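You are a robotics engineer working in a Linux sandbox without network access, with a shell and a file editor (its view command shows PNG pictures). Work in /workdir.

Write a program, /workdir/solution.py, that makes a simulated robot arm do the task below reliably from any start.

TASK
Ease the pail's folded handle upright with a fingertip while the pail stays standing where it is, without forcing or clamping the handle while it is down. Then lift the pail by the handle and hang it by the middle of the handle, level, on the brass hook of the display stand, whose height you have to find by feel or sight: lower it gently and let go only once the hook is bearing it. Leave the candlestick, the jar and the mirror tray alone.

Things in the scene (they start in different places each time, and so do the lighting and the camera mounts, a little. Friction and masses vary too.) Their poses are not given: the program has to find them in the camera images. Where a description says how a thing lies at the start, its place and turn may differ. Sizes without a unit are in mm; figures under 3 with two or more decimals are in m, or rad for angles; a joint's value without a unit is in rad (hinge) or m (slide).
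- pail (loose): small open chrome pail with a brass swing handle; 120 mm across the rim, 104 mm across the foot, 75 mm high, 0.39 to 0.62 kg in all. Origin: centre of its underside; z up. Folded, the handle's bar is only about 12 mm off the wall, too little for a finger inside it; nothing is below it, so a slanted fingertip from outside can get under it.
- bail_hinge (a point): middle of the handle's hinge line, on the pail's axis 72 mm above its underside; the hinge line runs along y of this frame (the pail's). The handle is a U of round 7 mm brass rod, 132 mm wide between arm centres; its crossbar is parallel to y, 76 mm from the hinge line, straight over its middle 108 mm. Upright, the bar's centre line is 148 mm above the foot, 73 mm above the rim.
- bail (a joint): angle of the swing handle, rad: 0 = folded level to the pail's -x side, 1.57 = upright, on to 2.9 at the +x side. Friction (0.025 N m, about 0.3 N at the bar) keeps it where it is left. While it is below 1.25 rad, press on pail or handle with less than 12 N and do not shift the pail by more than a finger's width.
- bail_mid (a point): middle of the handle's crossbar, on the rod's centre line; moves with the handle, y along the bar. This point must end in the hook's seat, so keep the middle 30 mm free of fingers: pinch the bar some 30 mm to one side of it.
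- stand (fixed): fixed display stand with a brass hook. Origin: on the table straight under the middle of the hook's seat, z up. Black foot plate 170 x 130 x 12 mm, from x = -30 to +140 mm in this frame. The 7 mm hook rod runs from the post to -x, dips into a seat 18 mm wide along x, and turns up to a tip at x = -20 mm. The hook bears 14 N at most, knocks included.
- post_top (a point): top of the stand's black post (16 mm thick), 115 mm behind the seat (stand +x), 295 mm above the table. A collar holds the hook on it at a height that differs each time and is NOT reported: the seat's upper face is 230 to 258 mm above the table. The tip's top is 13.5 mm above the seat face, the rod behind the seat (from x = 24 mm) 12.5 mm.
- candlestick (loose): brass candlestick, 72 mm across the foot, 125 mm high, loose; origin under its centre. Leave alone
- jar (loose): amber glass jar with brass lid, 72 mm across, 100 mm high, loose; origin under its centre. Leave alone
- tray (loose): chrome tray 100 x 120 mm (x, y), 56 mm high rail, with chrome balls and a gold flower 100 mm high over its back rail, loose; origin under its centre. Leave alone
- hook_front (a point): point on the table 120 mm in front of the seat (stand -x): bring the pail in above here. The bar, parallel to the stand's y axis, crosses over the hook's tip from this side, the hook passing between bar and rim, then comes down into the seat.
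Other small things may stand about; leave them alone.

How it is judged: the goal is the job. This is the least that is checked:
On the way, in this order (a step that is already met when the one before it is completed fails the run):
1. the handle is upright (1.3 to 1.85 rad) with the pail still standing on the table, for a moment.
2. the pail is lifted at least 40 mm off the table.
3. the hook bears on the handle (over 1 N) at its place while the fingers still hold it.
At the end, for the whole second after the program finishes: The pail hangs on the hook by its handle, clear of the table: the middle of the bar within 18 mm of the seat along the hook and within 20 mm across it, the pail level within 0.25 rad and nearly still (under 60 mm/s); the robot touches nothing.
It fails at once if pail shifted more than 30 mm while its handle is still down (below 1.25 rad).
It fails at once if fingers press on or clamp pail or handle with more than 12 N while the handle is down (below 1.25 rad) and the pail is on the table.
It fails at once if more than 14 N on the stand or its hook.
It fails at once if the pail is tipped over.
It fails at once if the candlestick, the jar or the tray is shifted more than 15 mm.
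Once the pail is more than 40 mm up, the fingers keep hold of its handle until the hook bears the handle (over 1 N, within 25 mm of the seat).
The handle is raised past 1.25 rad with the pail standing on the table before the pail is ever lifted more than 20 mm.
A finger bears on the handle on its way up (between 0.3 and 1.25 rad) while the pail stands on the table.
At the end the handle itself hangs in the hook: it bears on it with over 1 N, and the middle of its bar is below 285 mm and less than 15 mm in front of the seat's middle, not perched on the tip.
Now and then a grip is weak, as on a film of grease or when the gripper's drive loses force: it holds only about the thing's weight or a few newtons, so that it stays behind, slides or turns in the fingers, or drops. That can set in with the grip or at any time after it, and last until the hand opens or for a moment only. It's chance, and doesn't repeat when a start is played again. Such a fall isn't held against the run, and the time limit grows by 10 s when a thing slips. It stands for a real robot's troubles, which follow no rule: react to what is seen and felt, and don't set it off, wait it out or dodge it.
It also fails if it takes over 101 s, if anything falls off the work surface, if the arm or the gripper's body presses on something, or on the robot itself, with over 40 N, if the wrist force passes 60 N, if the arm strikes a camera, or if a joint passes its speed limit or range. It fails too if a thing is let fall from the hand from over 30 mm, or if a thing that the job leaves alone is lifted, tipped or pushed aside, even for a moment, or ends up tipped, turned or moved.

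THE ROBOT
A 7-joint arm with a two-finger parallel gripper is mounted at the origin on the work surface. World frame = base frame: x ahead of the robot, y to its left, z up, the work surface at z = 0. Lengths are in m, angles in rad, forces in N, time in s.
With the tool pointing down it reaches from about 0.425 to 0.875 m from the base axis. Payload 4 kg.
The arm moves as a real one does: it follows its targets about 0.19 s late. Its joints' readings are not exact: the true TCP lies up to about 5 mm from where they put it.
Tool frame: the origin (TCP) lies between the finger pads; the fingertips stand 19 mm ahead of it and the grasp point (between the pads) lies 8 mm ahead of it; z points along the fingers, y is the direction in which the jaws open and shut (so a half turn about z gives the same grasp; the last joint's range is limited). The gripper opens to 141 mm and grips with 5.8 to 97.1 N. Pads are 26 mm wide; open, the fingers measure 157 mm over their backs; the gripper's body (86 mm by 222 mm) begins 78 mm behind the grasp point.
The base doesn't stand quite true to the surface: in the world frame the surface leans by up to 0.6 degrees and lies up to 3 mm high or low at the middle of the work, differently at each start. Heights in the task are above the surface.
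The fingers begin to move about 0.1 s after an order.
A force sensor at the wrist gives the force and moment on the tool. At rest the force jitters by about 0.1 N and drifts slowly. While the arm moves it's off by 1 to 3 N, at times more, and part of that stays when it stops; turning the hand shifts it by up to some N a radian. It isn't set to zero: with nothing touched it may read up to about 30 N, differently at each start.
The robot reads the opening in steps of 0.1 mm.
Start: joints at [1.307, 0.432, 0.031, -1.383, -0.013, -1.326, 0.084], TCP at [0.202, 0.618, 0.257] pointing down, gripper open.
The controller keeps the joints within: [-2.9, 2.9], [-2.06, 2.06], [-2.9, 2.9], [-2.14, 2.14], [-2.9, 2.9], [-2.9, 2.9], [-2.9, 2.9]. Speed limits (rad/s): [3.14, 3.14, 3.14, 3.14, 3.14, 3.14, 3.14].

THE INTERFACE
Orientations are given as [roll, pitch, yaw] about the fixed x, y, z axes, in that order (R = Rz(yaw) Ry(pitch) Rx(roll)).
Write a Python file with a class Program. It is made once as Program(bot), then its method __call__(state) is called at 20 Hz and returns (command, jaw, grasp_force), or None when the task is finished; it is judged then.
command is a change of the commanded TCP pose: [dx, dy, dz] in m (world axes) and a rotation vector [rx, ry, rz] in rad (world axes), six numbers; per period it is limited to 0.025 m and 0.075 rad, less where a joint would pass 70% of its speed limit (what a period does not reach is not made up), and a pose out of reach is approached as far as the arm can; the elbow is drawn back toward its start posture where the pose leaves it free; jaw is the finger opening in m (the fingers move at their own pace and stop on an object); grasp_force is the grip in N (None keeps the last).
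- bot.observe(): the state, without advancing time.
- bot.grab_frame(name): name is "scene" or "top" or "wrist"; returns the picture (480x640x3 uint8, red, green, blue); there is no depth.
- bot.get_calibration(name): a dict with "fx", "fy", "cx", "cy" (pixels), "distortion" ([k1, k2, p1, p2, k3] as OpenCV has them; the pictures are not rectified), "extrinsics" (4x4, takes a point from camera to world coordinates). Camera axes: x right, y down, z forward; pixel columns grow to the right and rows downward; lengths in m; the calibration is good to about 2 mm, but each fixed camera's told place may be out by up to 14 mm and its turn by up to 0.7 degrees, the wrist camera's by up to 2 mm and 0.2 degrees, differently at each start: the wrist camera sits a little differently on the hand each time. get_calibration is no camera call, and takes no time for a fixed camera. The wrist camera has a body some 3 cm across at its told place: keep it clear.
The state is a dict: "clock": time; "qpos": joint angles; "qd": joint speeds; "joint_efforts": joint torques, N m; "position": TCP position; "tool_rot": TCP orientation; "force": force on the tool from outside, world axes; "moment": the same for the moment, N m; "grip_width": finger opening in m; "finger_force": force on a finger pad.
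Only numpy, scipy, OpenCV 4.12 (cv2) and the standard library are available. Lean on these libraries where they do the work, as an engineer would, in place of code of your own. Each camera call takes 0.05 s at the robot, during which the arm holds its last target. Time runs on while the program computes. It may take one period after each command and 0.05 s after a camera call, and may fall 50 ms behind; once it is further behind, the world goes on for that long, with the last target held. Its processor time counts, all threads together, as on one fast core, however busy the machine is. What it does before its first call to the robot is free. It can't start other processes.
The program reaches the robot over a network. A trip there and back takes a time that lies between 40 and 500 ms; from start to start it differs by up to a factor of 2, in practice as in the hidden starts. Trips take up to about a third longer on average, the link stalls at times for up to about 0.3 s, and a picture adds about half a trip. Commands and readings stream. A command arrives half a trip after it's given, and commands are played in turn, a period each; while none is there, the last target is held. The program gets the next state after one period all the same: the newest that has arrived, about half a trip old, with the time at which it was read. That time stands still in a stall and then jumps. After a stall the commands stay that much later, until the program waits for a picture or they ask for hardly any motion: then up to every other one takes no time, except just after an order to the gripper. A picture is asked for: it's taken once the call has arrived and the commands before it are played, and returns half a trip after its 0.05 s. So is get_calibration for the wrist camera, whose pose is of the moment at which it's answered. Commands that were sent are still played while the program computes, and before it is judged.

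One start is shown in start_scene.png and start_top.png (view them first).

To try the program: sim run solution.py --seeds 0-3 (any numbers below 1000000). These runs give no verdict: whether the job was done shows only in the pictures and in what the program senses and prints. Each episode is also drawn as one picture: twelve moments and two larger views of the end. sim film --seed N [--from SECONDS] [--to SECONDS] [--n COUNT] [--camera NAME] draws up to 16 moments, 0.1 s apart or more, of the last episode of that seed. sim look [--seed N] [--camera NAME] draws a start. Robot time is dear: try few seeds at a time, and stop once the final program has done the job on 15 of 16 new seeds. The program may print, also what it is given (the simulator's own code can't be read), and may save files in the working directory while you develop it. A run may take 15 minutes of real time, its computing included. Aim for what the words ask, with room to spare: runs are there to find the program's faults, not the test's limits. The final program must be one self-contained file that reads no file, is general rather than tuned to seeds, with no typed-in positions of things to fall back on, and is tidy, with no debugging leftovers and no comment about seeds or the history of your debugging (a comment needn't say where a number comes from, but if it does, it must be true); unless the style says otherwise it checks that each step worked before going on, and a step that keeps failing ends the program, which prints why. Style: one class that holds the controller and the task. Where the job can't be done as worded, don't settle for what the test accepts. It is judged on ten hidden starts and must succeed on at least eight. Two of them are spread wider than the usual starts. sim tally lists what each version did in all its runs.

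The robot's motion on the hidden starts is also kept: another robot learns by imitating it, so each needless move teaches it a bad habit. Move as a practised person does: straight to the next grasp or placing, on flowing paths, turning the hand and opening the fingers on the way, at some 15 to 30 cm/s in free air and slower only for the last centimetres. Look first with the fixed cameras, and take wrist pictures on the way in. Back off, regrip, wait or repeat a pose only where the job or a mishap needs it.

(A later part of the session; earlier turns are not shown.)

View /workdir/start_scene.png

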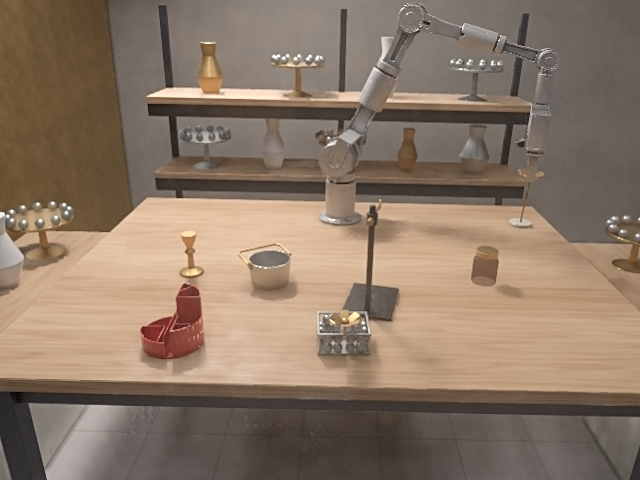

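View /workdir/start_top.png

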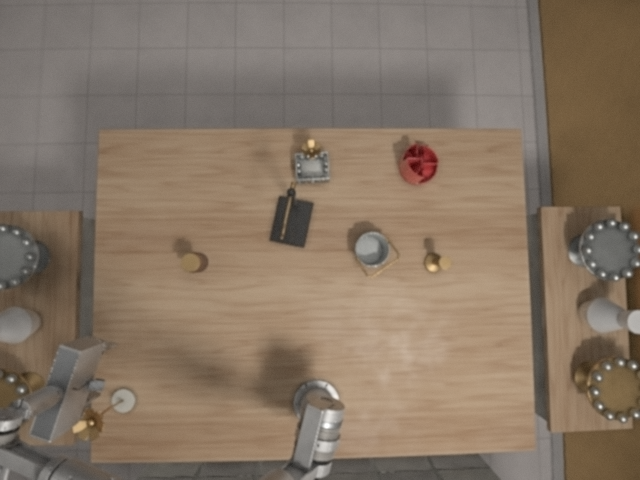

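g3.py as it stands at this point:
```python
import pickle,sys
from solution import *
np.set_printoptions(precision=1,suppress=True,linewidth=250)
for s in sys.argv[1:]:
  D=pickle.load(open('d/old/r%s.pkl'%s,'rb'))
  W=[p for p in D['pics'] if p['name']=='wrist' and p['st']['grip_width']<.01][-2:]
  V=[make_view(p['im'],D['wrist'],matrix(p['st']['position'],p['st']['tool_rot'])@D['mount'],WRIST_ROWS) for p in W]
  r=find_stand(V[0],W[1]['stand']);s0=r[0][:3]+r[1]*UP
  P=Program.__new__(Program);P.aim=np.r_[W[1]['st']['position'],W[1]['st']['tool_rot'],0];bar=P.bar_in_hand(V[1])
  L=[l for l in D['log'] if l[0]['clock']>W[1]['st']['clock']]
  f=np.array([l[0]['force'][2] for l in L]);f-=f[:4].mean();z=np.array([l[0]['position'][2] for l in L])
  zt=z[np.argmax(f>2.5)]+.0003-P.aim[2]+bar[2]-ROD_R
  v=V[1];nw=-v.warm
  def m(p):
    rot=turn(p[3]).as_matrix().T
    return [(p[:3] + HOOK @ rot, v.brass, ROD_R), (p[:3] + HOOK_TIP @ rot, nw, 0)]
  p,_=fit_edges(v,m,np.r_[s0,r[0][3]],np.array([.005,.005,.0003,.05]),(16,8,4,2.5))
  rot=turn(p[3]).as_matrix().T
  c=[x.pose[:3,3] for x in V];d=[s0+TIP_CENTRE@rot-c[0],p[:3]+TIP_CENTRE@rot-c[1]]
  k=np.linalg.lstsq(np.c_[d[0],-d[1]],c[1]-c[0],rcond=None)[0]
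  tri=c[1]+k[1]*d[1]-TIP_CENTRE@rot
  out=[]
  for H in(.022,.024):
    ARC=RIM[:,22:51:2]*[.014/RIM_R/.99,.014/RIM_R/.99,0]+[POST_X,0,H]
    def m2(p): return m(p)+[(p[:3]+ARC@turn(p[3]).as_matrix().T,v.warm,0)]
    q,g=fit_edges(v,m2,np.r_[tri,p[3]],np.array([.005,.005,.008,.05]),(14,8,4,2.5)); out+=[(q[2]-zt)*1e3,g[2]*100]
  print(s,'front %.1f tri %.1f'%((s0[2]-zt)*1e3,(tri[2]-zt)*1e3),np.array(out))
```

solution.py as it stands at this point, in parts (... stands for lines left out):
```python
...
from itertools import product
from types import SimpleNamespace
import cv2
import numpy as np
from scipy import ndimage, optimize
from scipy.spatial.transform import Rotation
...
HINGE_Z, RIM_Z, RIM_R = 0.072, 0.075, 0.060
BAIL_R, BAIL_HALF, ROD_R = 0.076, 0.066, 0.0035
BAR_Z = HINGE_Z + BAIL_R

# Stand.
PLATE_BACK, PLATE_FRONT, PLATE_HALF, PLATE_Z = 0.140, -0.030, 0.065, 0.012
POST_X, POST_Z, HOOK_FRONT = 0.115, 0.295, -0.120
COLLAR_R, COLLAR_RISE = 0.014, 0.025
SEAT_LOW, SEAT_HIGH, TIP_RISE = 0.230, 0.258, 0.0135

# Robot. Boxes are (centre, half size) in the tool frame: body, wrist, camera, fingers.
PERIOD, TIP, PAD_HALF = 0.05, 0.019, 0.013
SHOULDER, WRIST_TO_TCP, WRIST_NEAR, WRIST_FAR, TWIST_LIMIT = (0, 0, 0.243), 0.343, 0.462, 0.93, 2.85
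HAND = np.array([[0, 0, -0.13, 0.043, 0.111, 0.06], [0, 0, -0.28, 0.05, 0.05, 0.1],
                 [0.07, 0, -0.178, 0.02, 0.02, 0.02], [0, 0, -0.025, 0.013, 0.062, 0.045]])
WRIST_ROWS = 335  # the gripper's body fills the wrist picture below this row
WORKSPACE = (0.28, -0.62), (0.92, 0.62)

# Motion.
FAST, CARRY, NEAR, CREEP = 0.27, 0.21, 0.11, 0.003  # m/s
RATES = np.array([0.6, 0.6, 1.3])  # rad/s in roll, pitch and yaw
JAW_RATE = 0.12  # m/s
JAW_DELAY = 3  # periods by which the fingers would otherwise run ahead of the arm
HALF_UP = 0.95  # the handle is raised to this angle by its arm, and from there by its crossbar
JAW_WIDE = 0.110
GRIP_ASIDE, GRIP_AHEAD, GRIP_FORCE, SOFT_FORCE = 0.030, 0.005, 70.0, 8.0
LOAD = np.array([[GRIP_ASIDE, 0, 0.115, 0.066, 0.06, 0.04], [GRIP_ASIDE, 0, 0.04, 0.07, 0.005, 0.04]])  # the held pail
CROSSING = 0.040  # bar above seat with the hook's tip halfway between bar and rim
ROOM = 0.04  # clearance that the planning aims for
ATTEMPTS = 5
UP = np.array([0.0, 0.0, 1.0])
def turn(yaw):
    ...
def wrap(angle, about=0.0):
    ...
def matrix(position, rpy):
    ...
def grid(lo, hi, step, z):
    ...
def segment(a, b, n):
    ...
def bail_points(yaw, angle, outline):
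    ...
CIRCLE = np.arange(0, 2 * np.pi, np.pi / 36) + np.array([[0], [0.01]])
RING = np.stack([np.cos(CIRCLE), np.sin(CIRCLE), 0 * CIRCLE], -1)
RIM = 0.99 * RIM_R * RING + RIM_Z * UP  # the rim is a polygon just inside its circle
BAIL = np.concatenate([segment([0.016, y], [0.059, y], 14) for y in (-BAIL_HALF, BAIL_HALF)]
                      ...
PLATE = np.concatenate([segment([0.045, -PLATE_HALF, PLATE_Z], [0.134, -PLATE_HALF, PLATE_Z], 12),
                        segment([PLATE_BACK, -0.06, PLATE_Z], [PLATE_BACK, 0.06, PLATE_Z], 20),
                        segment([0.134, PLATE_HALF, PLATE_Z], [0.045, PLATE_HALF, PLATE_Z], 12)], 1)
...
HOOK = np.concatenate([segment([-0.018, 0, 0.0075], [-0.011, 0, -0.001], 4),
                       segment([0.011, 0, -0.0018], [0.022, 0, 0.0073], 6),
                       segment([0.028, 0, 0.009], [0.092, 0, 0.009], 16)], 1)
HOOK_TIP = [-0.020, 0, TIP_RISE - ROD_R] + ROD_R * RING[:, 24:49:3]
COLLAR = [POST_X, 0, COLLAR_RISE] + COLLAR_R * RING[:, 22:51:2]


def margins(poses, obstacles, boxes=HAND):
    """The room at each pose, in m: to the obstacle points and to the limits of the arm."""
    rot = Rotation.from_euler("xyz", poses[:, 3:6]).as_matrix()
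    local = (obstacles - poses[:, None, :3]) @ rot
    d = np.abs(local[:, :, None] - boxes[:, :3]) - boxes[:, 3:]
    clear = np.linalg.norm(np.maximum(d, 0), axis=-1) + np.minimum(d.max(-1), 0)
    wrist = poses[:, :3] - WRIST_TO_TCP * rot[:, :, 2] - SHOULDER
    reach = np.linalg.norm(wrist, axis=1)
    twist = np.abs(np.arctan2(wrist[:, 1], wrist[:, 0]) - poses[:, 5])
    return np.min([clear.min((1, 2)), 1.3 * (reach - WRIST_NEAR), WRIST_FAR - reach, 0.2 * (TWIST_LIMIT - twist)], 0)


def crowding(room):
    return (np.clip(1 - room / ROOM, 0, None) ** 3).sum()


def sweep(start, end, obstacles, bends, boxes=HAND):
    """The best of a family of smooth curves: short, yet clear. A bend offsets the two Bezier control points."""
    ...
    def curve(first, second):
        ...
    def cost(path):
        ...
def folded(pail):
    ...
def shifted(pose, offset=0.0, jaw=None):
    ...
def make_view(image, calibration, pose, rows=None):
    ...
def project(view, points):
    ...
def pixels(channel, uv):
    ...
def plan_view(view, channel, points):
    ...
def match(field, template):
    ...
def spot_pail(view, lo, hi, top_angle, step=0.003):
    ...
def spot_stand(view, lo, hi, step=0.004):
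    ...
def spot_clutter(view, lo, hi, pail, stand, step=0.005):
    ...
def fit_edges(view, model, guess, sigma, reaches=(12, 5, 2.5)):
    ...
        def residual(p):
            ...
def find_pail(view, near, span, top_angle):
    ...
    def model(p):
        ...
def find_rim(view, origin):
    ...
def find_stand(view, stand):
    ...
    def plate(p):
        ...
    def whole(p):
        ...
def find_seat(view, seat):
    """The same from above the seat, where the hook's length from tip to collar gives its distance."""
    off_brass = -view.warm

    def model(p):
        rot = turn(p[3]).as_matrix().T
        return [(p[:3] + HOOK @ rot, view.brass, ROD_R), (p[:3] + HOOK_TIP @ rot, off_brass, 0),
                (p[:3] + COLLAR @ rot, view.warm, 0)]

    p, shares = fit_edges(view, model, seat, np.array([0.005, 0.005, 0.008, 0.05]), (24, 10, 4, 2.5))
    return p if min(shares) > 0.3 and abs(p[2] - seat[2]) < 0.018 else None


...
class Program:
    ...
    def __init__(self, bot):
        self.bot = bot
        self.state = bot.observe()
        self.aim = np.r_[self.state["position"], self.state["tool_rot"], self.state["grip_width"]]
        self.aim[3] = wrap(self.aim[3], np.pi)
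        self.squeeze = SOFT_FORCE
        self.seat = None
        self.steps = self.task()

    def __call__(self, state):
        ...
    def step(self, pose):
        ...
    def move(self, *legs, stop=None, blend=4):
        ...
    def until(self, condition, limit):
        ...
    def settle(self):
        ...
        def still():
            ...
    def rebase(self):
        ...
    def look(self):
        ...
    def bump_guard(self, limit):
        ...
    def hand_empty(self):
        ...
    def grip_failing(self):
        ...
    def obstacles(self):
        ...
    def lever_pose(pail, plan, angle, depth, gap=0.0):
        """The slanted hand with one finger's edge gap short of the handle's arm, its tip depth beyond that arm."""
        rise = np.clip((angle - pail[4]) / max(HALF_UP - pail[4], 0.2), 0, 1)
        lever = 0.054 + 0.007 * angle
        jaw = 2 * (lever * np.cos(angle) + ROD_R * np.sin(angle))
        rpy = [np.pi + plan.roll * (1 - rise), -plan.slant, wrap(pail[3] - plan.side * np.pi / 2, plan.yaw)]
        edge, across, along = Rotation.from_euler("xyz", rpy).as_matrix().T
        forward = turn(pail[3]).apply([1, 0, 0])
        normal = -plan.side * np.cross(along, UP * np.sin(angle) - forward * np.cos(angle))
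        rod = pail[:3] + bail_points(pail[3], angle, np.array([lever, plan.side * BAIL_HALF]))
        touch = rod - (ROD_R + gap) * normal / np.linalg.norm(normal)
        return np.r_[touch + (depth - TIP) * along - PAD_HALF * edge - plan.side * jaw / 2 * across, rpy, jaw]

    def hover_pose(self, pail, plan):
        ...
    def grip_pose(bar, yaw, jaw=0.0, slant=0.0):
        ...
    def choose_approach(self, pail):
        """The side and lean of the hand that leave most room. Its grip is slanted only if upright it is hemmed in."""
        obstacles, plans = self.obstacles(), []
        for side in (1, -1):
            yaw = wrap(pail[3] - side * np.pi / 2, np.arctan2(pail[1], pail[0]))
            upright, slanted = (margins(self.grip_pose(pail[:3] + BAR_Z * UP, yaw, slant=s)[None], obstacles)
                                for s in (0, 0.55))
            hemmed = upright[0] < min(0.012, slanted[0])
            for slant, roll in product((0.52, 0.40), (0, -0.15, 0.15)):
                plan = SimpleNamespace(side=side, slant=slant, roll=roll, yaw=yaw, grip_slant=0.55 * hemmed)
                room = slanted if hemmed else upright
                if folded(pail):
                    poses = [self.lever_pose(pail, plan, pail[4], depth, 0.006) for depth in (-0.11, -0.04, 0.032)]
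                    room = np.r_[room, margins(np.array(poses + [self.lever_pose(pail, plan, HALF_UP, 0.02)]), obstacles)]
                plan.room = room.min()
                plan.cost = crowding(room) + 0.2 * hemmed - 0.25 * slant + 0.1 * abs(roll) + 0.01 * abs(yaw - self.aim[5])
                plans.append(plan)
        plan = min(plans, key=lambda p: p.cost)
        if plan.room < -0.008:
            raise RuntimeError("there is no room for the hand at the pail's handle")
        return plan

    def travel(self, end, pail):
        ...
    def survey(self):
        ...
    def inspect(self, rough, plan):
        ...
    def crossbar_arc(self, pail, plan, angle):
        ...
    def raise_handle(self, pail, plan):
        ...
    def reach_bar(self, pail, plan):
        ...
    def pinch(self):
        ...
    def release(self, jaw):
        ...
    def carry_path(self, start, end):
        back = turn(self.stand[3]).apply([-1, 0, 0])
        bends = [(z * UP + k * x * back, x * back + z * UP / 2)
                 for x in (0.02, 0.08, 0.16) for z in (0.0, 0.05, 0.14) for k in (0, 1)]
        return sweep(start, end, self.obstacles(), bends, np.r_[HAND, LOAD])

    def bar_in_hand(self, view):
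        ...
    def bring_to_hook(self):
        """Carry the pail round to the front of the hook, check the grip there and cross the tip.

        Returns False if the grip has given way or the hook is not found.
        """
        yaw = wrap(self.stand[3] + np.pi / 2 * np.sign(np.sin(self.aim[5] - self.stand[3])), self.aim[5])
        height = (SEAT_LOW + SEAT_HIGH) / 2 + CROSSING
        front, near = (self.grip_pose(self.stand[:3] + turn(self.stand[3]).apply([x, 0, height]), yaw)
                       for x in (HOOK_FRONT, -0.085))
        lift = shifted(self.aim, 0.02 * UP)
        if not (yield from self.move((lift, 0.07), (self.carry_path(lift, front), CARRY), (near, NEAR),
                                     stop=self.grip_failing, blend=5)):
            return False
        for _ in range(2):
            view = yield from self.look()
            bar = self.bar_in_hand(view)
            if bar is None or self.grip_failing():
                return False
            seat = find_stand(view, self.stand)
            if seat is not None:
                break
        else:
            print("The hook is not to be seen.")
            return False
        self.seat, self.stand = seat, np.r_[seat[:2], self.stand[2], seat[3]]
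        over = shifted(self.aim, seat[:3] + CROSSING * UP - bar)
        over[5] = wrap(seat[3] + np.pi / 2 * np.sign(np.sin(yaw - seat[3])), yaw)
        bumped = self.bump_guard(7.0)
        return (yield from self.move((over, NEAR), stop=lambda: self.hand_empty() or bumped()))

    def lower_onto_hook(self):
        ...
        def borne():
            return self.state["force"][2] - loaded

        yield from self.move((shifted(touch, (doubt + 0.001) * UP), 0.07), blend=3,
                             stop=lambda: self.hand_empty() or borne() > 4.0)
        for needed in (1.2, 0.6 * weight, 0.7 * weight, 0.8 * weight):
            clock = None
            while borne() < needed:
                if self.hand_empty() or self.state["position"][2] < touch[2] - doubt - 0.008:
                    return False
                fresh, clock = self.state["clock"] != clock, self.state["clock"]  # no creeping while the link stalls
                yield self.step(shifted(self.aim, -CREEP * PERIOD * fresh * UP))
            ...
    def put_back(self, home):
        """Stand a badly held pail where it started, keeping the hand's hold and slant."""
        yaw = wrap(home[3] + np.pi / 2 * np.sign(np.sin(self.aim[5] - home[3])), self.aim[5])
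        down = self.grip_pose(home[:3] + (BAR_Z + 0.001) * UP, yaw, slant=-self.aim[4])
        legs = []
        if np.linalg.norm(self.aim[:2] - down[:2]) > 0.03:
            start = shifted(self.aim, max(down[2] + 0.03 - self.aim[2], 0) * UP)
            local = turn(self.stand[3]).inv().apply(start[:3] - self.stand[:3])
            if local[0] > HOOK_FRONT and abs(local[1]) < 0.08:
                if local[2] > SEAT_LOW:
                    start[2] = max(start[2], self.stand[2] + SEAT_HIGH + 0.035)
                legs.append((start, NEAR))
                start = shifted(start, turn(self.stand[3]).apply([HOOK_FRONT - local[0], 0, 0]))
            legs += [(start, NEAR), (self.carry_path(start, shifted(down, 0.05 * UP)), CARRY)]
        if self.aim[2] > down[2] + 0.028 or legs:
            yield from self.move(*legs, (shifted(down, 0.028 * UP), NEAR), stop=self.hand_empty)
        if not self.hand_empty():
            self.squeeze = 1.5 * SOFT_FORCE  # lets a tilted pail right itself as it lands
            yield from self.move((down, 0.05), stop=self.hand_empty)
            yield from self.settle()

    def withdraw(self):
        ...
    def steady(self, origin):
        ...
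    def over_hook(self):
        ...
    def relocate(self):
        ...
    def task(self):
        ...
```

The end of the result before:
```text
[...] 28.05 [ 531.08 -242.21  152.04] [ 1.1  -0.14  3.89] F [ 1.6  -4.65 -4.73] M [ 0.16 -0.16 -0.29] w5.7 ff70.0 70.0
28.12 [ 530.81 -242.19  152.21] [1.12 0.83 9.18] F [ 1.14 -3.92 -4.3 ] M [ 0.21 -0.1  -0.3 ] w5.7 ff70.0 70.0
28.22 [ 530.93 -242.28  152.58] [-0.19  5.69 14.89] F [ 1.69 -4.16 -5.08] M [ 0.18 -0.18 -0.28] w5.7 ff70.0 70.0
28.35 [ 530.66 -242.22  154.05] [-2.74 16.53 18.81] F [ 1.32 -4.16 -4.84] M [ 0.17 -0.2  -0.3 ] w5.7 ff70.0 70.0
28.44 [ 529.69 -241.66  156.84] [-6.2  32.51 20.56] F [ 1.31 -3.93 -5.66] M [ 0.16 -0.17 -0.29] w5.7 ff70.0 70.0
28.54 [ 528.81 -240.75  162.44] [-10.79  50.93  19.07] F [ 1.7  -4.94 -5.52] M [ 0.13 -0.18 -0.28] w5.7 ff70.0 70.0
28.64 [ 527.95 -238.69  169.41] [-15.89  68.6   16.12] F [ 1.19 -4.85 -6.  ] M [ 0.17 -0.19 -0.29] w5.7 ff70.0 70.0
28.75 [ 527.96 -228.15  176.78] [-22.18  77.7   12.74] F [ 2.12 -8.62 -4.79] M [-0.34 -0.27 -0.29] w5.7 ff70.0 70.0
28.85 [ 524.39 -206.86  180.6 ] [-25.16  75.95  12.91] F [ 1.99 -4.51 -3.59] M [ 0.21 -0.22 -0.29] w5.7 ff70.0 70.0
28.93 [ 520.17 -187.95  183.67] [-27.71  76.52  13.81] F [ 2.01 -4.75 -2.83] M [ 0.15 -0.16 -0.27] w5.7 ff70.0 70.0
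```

```bash
cd /workdir; python3 - <<'E'
s=open('solution.py').read()
def rep(a,b):
    global s
    assert s.count(a)==1,a
    s=s.replace(a,b)
rep("""    return np.min([clear.min((1, 2)), 1.3 * (reach - WRIST_NEAR), WRIST_FAR - reach, 0.2 * (TWIST_LIMIT - twist)], 0)
""","""    off_axis = np.linalg.norm(wrist[:, :2], axis=1)  # near the base axis the arm has to swing fast
    return np.min([clear.min((1, 2)), 1.3 * (reach - WRIST_NEAR), WRIST_FAR - reach,
                   0.2 * (TWIST_LIMIT - twist), 0.15 * (off_axis - 0.15)], 0)
""")
rep("for z in (0.0, 0.05, 0.14)","for z in (0.03, 0.08, 0.15)")
rep("lift = shifted(self.aim, 0.02 * UP)","lift = shifted(self.aim, 0.03 * UP)")
rep("(lift, 0.07)","(lift, 0.08)")
rep("stop=self.grip_failing, blend=5","stop=self.grip_failing, blend=7")
rep("self.squeeze = 1.5 * SOFT_FORCE","self.squeeze = SOFT_FORCE")
open('solution.py','w').write(s)
E
cat > g5.py <<'E'
import pickle,glob,solution
from solution import *
np.set_printoptions(precision=2,suppress=True,linewidth=200)
fe=solution.fit_edges;SH=[]
def s2(*a): r=fe(*a); SH.append(r[1]); return r
solution.fit_edges=s2
E=[]
for f in sorted(glob.glob('d/old/r*'))+['d/r%d.pkl'%i for i in range(8,19)]:
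  D=pickle.load(open(f,'rb'));L=D['log']
  my=np.array([Rotation.from_euler('xyz',l[0]['tool_rot']).inv().apply(l[0]['moment'])[1] for l in L]);sq=np.array([l[2] for l in L]);z=np.array([l[0]['position'][2] for l in L])
  i=np.argmax(sq>60);e=np.median(my[i-9:i-4]);j=i+np.argmax(z[i:]>z[i]+.01);k=j+np.argmax(z[j:]>.283)+10
  m=[np.median(my[a-16:a])-e for a in range(j+16,k)]
  W=[p for p in D['pics'] if p['name']=='wrist' and .004<p['st']['grip_width']<.01][-2:]
  V=[make_view(p['im'],D['wrist'],matrix(p['st']['position'],p['st']['tool_rot'])@D['mount'],WRIST_ROWS) for p in W]
  s0=find_stand(V[0],W[0]['stand'])
  P=Program.__new__(Program);P.aim=np.r_[W[1]['st']['position'],W[1]['st']['tool_rot'],0];bar=P.bar_in_hand(V[1])
  L=[l for l in L if l[0]['clock']>W[1]['st']['clock']]
  F=np.array([l[0]['force'][2] for l in L]);F-=F[:4].mean();z=np.array([l[0]['position'][2] for l in L])
  zt=z[np.argmax(F>2.5)]+.0003-P.aim[2]+bar[2]-ROD_R
  o=[]
  for sl,R,H in((np.s_[22:51:2],.014,.025),(np.s_[26:47:2],.014,.025),(np.s_[26:47:2],.013,.0235),(np.s_[22:51:2],.013,.0235),(np.s_[22:51:2],.012,.022)):
    solution.COLLAR=[POST_X,0,H]+R*RING[:,sl]; s=find_seat(V[1],s0); o+=[np.nan if s is None else (s[2]-zt)*1e3,SH[-1][2]]
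  E.append(o);print(f[-8:],'%.3f %.3f'%(min(m),max(m)),'front %.1f'%((s0[2]-zt)*1e3),np.array(o))
print(np.nanmean(E,0),np.nanstd(E,0),np.nanmin(E,0),sep='\n')
E
python3 g5.py
cat > g6.py <<'E'
import pickle,glob,time
from solution import *
np.set_printoptions(precision=2,suppress=True,linewidth=200)
out=[]
for f in sorted(glob.glob('d/p*.pkl')):
  t=pickle.load(open(f,'rb'));v=make_view(t['top'],t['top_cal'],t['top_cal']['extrinsics']);s=spot_stand(v,*WORKSPACE)
  pts=grid(*WORKSPACE,.004,PLATE_Z);dark=np.clip(-plan_view(v,v.light,pts),0,.9)*(plan_view(v,v.warm,pts)<.15)
  w=grid([-.124]*2,[.126]*2,.004,0);sc=np.max([match(dark,np.clip(.5-(np.abs(w@turn(y).as_matrix())[...,:2]-[.085,.065]).max(-1)/.004,0,1)) for y in np.arange(-1,1,.1)],0)
  far=np.linalg.norm(pts-s[:3]-[.055,0,0],axis=-1)>.1;out.append((sc.max(),sc[far].max()))
print(np.array(out).T)
rng=np.random.default_rng(0);R=[];n=0
while len(R)<300:
  sg=rng.choice([-1,1]);pail=np.array([rng.uniform(.40,.73),sg*rng.uniform(.05,.39),0,rng.uniform(-.95,.95),rng.uniform(0,.3)])
  st=np.array([rng.uniform(.48,.67),-sg*rng.uniform(.06,.36),0,rng.uniform(-.42,.42)])
  C=[np.array([rng.uniform(.46,.68),y*rng.uniform(.36,.52)]) for y in(1,-1)]
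  if min(np.linalg.norm(c-pail[:2]) for c in C)<.13 or np.linalg.norm(st[:2]+[.055,0]-pail[:2])<.22 or np.hypot(*pail[:2])<.45: continue
  P=Program.__new__(Program);P.stand=st;P.aim=np.array([.202,.618,.257,np.pi,0,1.254,.14])
  P.clutter=np.array([[c[0]+.036*np.cos(a),c[1]+.036*np.sin(a),z] for c in C for a in CIRCLE[0,::8] for z in(.06,.125)])
  try: p=P.choose_approach(pail)
  except RuntimeError: R.append([-.01,0,0,0]);print('none',pail,st,C);continue
  tr=P.travel(P.hover_pose(pail,p),pail);g=P.grip_pose(pail[:3]+(BAR_Z+.03)*UP,p.yaw)
  yaw=wrap(st[3]+np.pi/2*np.sign(np.sin(p.yaw-st[3])),p.yaw)
  cp=P.carry_path(g,P.grip_pose(st[:3]+turn(st[3]).apply([-.12,0,.284]),yaw))
  R.append([p.room,p.grip_slant,margins(tr,P.obstacles()).min(),margins(cp,P.obstacles(),np.r_[HAND,LOAD]).min()])
R=np.array(R);print(np.percentile(R*1e3,[0,1,3,10,25,50,99],axis=0))
E
python3 g6.py
```

```text
d/r0.pkl -0.252 -0.175 front 0.2 [ 1.61  0.53  1.62  0.64  1.05  0.82  1.19  0.8  -0.11  0.93]
d/r1.pkl -0.271 -0.209 front -2.7 [-0.69  0.6  -0.85  0.64 -0.55  0.82 -0.56  0.73 -0.97  0.93]
d/r2.pkl -0.267 -0.167 front 3.5 [1.9  0.53 1.69 0.64 1.05 0.73 1.29 0.8  0.13 0.73]
d/r3.pkl -0.253 -0.219 front -1.7 [1.15 0.67 1.08 0.82 0.72 1.   0.78 0.93 0.16 0.87]
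d/r4.pkl -0.169 -0.118 front -7.3 [-0.45  0.53 -0.45  0.64 -1.    0.91 -0.97  0.73 -1.53  1.  ]
d/r5.pkl -0.202 -0.086 front 4.4 [1.43 0.6  1.41 0.91 0.92 1.   1.01 1.   0.25 1.  ]
d/r6.pkl -0.246 -0.157 front 1.9 [-0.93  0.73 -0.97  0.73 -1.28  0.64 -1.15  0.73 -1.48  0.93]
d/r7.pkl -0.086 0.321 front 2.5 [-0.23  0.53 -0.34  0.73 -0.79  0.91 -0.71  1.   -1.37  1.  ]
d/r8.pkl -0.121 -0.069 front -3.4 [-1.36  0.53 -1.18  0.64 -1.69  0.82 -1.7   0.73 -2.25  1.  ]
d/r9.pkl -0.229 -0.147 front 1.8 [-0.9   0.67 -0.98  0.64 -1.03  0.91 -1.07  0.87 -1.68  0.87]
/r10.pkl -0.321 -0.179 front -1.0 [-0.96  0.67 -0.87  0.82 -1.29  1.   -1.29  0.93 -2.    1.  ]
/r11.pkl -0.155 -0.054 front -9.9 [ 0.93  0.53  0.84  0.64  0.31  0.91  0.37  0.8  -0.21  0.87]
/r12.pkl -0.253 -0.155 front 5.5 [ 0.47  0.33 -0.57  0.45 -0.67  0.82 -0.54  0.73 -1.3   0.87]
/r13.pkl -0.170 -0.105 front 5.9 [-1.05  0.67 -1.14  0.64 -1.53  1.   -1.32  1.   -2.03  1.  ]
/r14.pkl -0.169 -0.065 front 7.9 [1.84 0.53 1.78 0.55 1.08 0.82 1.26 0.87 0.37 0.73]
/r15.pkl -0.151 -0.089 front 0.8 [ 1.26  0.6   1.15  0.64 -0.06  0.82  0.27  1.   -0.47  0.87]
/r16.pkl -0.149 0.019 front -3.2 [2.41 0.67 2.46 0.73 1.6  0.82 1.67 0.67 0.47 0.93]
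/r17.pkl -0.080 0.010 front -4.8 [ 0.54  0.53  0.73  0.64  0.37  0.91  0.46  0.93 -0.18  0.87]
/r18.pkl -0.115 -0.094 front -4.2 [2.73 0.33 1.89 0.55 1.37 0.73 1.56 0.73 0.78 0.87]
[ 0.51  0.57  0.38  0.67 -0.08  0.86  0.03  0.84 -0.71  0.91]
[1.27 0.1  1.21 0.1  1.06 0.1  1.1  0.11 0.94 0.08]
[-1.36  0.33 -1.18  0.45 -1.69  0.64 -1.7   0.67 -2.25  0.73]
[[0.88 0.93 0.87 0.9  0.93 0.9  0.93 0.95 0.94 0.89 0.92 0.95 0.78 0.9  0.9  0.89 0.87 0.83 0.92 0.89]
 [0.79 0.74 0.74 0.73 0.58 0.71 0.69 0.64 0.69 0.73 0.74 0.7  0.67 0.56 0.71 0.59 0.67 0.72 0.62 0.6 ]]
none [ 0.45 -0.29  0.    0.65  0.2 ] [0.55 0.23 0.   0.05] [array([0.67, 0.42]), array([ 0.5, -0.5])]
none [ 0.53 -0.24  0.    0.92  0.13] [0.64 0.08 0.   0.32] [array([0.67, 0.4 ]), array([ 0.46, -0.44])]
none [ 0.5  -0.19  0.    0.88  0.14] [ 0.66  0.07  0.   -0.36] [array([0.47, 0.47]), array([ 0.51, -0.45])]
none [ 0.44 -0.34  0.    0.6   0.04] [0.64 0.22 0.   0.2 ] [array([0.52, 0.39]), array([ 0.65, -0.46])]
none [ 0.44  0.33  0.   -0.29  0.21] [ 0.67 -0.27  0.    0.34] [array([0.46, 0.46]), array([ 0.48, -0.5 ])]
none [ 0.4   0.35  0.   -0.31  0.18] [ 0.66 -0.08  0.    0.04] [array([0.51, 0.47]), array([ 0.64, -0.4 ])]
none [ 0.47 -0.25  0.    0.74  0.16] [ 0.57  0.28  0.   -0.04] [array([0.6 , 0.36]), array([ 0.63, -0.51])]
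none [ 0.44 -0.37  0.    0.65  0.13] [ 0.56  0.07  0.   -0.24] [array([0.62, 0.38]), array([ 0.68, -0.36])]
none [ 0.41  0.38  0.   -0.92  0.16] [ 0.56 -0.14  0.    0.33] [array([0.54, 0.45]), array([ 0.49, -0.37])]
none [ 0.53  0.22  0.   -0.69  0.22] [ 0.54 -0.29  0.    0.15] [array([0.6 , 0.36]), array([ 0.64, -0.46])]
none [ 0.48 -0.21  0.    0.81  0.07] [0.5  0.35 0.   0.12] [array([0.54, 0.44]), array([ 0.48, -0.41])]
none [ 0.51 -0.27  0.    0.63  0.1 ] [0.59 0.3  0.   0.41] [array([0.65, 0.52]), array([ 0.68, -0.37])]
none [ 0.41 -0.26  0.    0.7   0.02] [0.59 0.08 0.   0.27] [array([0.63, 0.38]), array([ 0.53, -0.4 ])]
none [ 0.48 -0.24  0.    0.8   0.01] [0.62 0.26 0.   0.1 ] [array([0.6 , 0.41]), array([ 0.46, -0.42])]
none [ 0.48  0.35  0.   -0.84  0.11] [ 0.59 -0.23  0.   -0.34] [array([0.62, 0.51]), array([ 0.62, -0.46])]
none [ 0.43  0.36  0.   -0.69  0.14] [ 0.59 -0.35  0.    0.15] [array([0.59, 0.46]), array([ 0.54, -0.52])]
none [ 0.72 -0.13  0.    0.86  0.14] [ 0.49  0.06  0.   -0.34] [array([0.58, 0.52]), array([ 0.64, -0.51])]
[[-10.     0.     0.     0.  ]
 [-10.     0.     0.     0.  ]
 [-10.     0.     0.     0.  ]
 [  8.64   0.    16.19  10.15]
 [ 35.87   0.    28.51  30.43]
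 [ 51.53   0.    36.2   35.11]
 [ 83.64   0.    60.35  36.14]]
```

```bash
cd /workdir; python3 - <<'E'
s=open('solution.py').read()
def rep(a,b):
    global s
    assert s.count(a)==1,a
    s=s.replace(a,b)
def between(a,b,new):
    global s
    i=s.index(a);j=s.index(b,i) if b else len(s)
    s=s[:i]+new+s[j:]
rep("0.014, 0.025","0.012, 0.021")
rep("min(shares) > 0.3","min(shares) > 0.4")
rep("SHOULDER, WRIST_TO_TCP, WRIST_NEAR, WRIST_FAR, TWIST_LIMIT = (0, 0, 0.243), 0.343, 0.462, 0.93, 2.85",
"SHOULDER, UPPER_ARM, FOREARM, WRIST_TO_TCP = (0, 0, 0.243), 0.513, 0.444, 0.343\nWRIST_NEAR, WRIST_FAR, TWIST_LIMIT = 0.462, 0.93, 2.9")
between("def margins","def crowding",'''def arm_posture(poses):
    """The wrist's place about the shoulder and the angle of the last joint, with the elbow straight above the arm."""
    rot = Rotation.from_euler("xyz", poses[:, 3:6]).as_matrix()
    wrist = poses[:, :3] - WRIST_TO_TCP * rot[:, :, 2] - SHOULDER
    reach, bearing = np.linalg.norm(wrist, axis=1), np.arctan2(wrist[:, 1], wrist[:, 0])
    bend = np.arccos(np.clip((reach ** 2 + FOREARM ** 2 - UPPER_ARM ** 2) / (2 * reach * FOREARM), -1, 1))
    slope = np.arcsin(wrist[:, 2] / reach) - bend
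    forearm = np.c_[np.cos(slope) * np.cos(bearing), np.cos(slope) * np.sin(bearing), np.sin(slope)]
    twist = np.arctan2((forearm * rot[:, :, 1]).sum(1), (forearm * rot[:, :, 0]).sum(1))
    return wrist, wrap(twist, poses[:, 5] * -1 + bearing)


def margins(poses, obstacles, boxes=HAND):
    """The room at each pose, in m: to the obstacle points and to the limits of the arm."""
    local = (obstacles - poses[:, None, :3]) @ Rotation.from_euler("xyz", poses[:, 3:6]).as_matrix()
    d = np.abs(local[:, :, None] - boxes[:, :3]) - boxes[:, 3:]
    clear = np.linalg.norm(np.maximum(d, 0), axis=-1) + np.minimum(d.max(-1), 0)
    wrist, twist = arm_posture(poses)
    reach = np.linalg.norm(wrist, axis=1)
    off_axis = np.linalg.norm(wrist[:, :2], axis=1)  # near the base axis the arm has to swing fast
    return np.min([clear.min((1, 2)), 1.3 * (reach - WRIST_NEAR), WRIST_FAR - reach,
                   0.2 * (TWIST_LIMIT - np.abs(twist)), 0.15 * (off_axis - 0.15)], 0)


''')
rep("wrap(twist, poses[:, 5] * -1 + bearing)","wrap(-twist, bearing - poses[:, 5])")
open('solution.py','w').write(s)
E
cat > g7.py <<'E'
import pickle
from solution import *
np.set_printoptions(precision=2,suppress=True,linewidth=200)
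for k in range(8,19):
  L=pickle.load(open('d/r%d.pkl'%k,'rb'))['log'];P=np.array([np.r_[l[0]['position'],l[0]['tool_rot']] for l in L]);q=np.array([l[0]['qpos'] for l in L])
  w,t=arm_posture(P);i=np.argmin(P[:220,2]);r=np.linalg.norm(w,axis=1)
  print(k,'low',q[i],'%.2f r %.3f'%(t[i],r[i]),'| err',np.percentile(np.abs(q[:,6])-np.abs(t),[0,50,100]))
E
python3 g7.py
```

```text
8 low [-0.58  0.75  0.12 -1.43  0.31 -1.35 -2.43] -2.55 r 0.721 | err [-0.14 -0.08  0.09]
9 low [ 0.08  0.64  0.19 -1.59  0.51 -0.93 -1.79] -1.97 r 0.662 | err [-0.18 -0.08  0.09]
10 low [ 0.16  0.81 -0.27 -1.47 -0.37 -1.03  2.  ] 2.07 r 0.715 | err [-0.12  0.08  0.11]
11 low [-0.69  0.68  0.06 -1.55  0.58 -1.02 -1.94] -2.05 r 0.669 | err [-0.27 -0.08  0.09]
12 low [-0.01  0.59  0.1  -1.67  0.62 -0.83 -1.7 ] -1.85 r 0.625 | err [-0.16 -0.07  0.09]
13 low [ 0.72  0.81 -0.2  -1.41 -0.21 -1.32  2.48] 2.51 r 0.732 | err [-0.13  0.06  0.09]
14 low [ 0.17  0.64  0.14 -1.61  0.43 -1.16 -2.21] -2.35 r 0.657 | err [-0.14 -0.07  0.09]
15 low [-0.73  0.54 -0.06 -1.81  0.69 -0.97 -2.1 ] -2.17 r 0.564 | err [-0.5  -0.08  0.13]
16 low [ 0.04  0.48 -0.01 -1.91  0.68 -0.92 -2.12] -2.22 r 0.529 | err [-0.11 -0.07  0.09]
17 low [ 0.36  0.64 -0.46 -1.92 -0.41 -0.67  1.89] 2.07 r 0.548 | err [-0.18  0.07  0.15]
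18 low [ 0.08  0.4  -0.18 -2.    0.69 -0.77 -1.84] -1.89 r 0.482 | err [-0.14 -0.07  0.09]
```

```bash
cd /workdir; python3 - <<'E'
s=open('solution.py').read()
def rep(a,b):
    global s
    assert s.count(a)==1,a
    s=s.replace(a,b)
rep("wrap(-twist, bearing - poses[:, 5])","wrap(TWIST_OFFSET - twist, bearing - poses[:, 5])")
rep("WRIST_NEAR, WRIST_FAR, TWIST_LIMIT = 0.462, 0.93, 2.9","WRIST_NEAR, WRIST_FAR, TWIST_LIMIT, TWIST_OFFSET = 0.462, 0.93, 2.9, 0.08")
rep("wrap(pail[3] - plan.side * np.pi / 2, plan.yaw)]","wrap(pail[3] + plan.side * (plan.skew - np.pi / 2), plan.yaw)]")
rep("touch = rod - (ROD_R + gap) *","touch = rod - (ROD_R + gap + 0.006 * plan.skew * (1 - rise)) *")
rep("for slant, roll in product((0.52, 0.40), (0, -0.15, 0.15)):","for slant, roll, skew in product((0.52, 0.40), (0, -0.15, 0.15), (0, 0.35)):")
rep("SimpleNamespace(side=side, slant=slant, roll=roll, yaw=yaw, grip_slant=0.55 * hemmed)","SimpleNamespace(side=side, yaw=yaw, slant=slant, roll=roll, skew=skew, grip_slant=0.55 * hemmed)")
rep("""crowding(room) + 0.2 * hemmed - 0.25 * slant + 0.1 * abs(roll) + 0.01 * abs(yaw - self.aim[5])""","""(crowding(room) + 0.2 * hemmed - 0.25 * slant + 0.15 * (abs(roll) + skew)
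                             + 0.01 * abs(yaw - self.aim[5]))""")
open('solution.py','w').write(s)
s=open('g6.py').read()
s=s[:s.index('out=[]')]+s[s.index('rng='):]
s=s.replace("print('none',pail,st,C)","print('none',pail,st,C,'d %.2f'%(pail[3]-np.arctan2(pail[1],pail[0])))")
open('g6.py','w').write(s)
open('g8.py','w').write(s.replace("uniform(.40,.73)","uniform(.43,.69)").replace("(.05,.39)","(.08,.35)").replace("-.95,.95","-.72,.72").replace("(.48,.67)","(.5,.64)").replace("(.06,.36)","(.08,.33)").replace("-.42,.42","-.3,.3").replace("(.36,.52)","(.38,.5)").replace("<.45","<.48"))
E
python3 g6.py; python3 g8.py
```

```text
none [ 0.44  0.33  0.   -0.29  0.21] [ 0.67 -0.27  0.    0.34] [array([0.46, 0.46]), array([ 0.48, -0.5 ])] d -0.94
none [ 0.41  0.38  0.   -0.92  0.16] [ 0.56 -0.14  0.    0.33] [array([0.54, 0.45]), array([ 0.49, -0.37])] d -1.68
none [ 0.53  0.22  0.   -0.69  0.22] [ 0.54 -0.29  0.    0.15] [array([0.6 , 0.36]), array([ 0.64, -0.46])] d -1.08
none [ 0.48  0.35  0.   -0.84  0.11] [ 0.59 -0.23  0.   -0.34] [array([0.62, 0.51]), array([ 0.62, -0.46])] d -1.47
none [ 0.43  0.36  0.   -0.69  0.14] [ 0.59 -0.35  0.    0.15] [array([0.59, 0.46]), array([ 0.54, -0.52])] d -1.38
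none [ 0.72 -0.13  0.    0.86  0.14] [ 0.49  0.06  0.   -0.34] [array([0.58, 0.52]), array([ 0.64, -0.51])] d 1.04
[[-10.     0.     0.     0.  ]
 [-10.     0.     0.     0.  ]
 [ -0.24   0.    11.67   9.  ]
 [ 24.4    0.    22.8   17.54]
 [ 37.51   0.    29.92  31.85]
 [ 52.11   0.    37.1   35.21]
 [ 83.64   0.    61.55  36.14]]
none [ 0.48 -0.32  0.    0.45  0.2 ] [0.63 0.31 0.   0.15] [array([0.65, 0.41]), array([ 0.49, -0.46])] d 1.04
none [ 0.43  0.34  0.   -0.7   0.16] [ 0.56 -0.15  0.    0.23] [array([0.54, 0.45]), array([ 0.49, -0.39])] d -1.37
none [ 0.48  0.24  0.   -0.34  0.15] [ 0.63 -0.27  0.    0.16] [array([0.48, 0.39]), array([ 0.63, -0.44])] d -0.80
none [ 0.47  0.28  0.   -0.65  0.13] [ 0.51 -0.12  0.   -0.06] [array([0.51, 0.4 ]), array([ 0.56, -0.42])] d -1.18
[[-10.     0.     0.     0.  ]
 [-10.     0.     0.     0.  ]
 [  2.91   0.    20.07   9.  ]
 [ 28.94   0.    25.71  29.05]
 [ 39.73   0.    31.64  32.43]
 [ 55.53   0.    37.24  36.13]
 [ 80.26   0.    61.19  36.14]]
```

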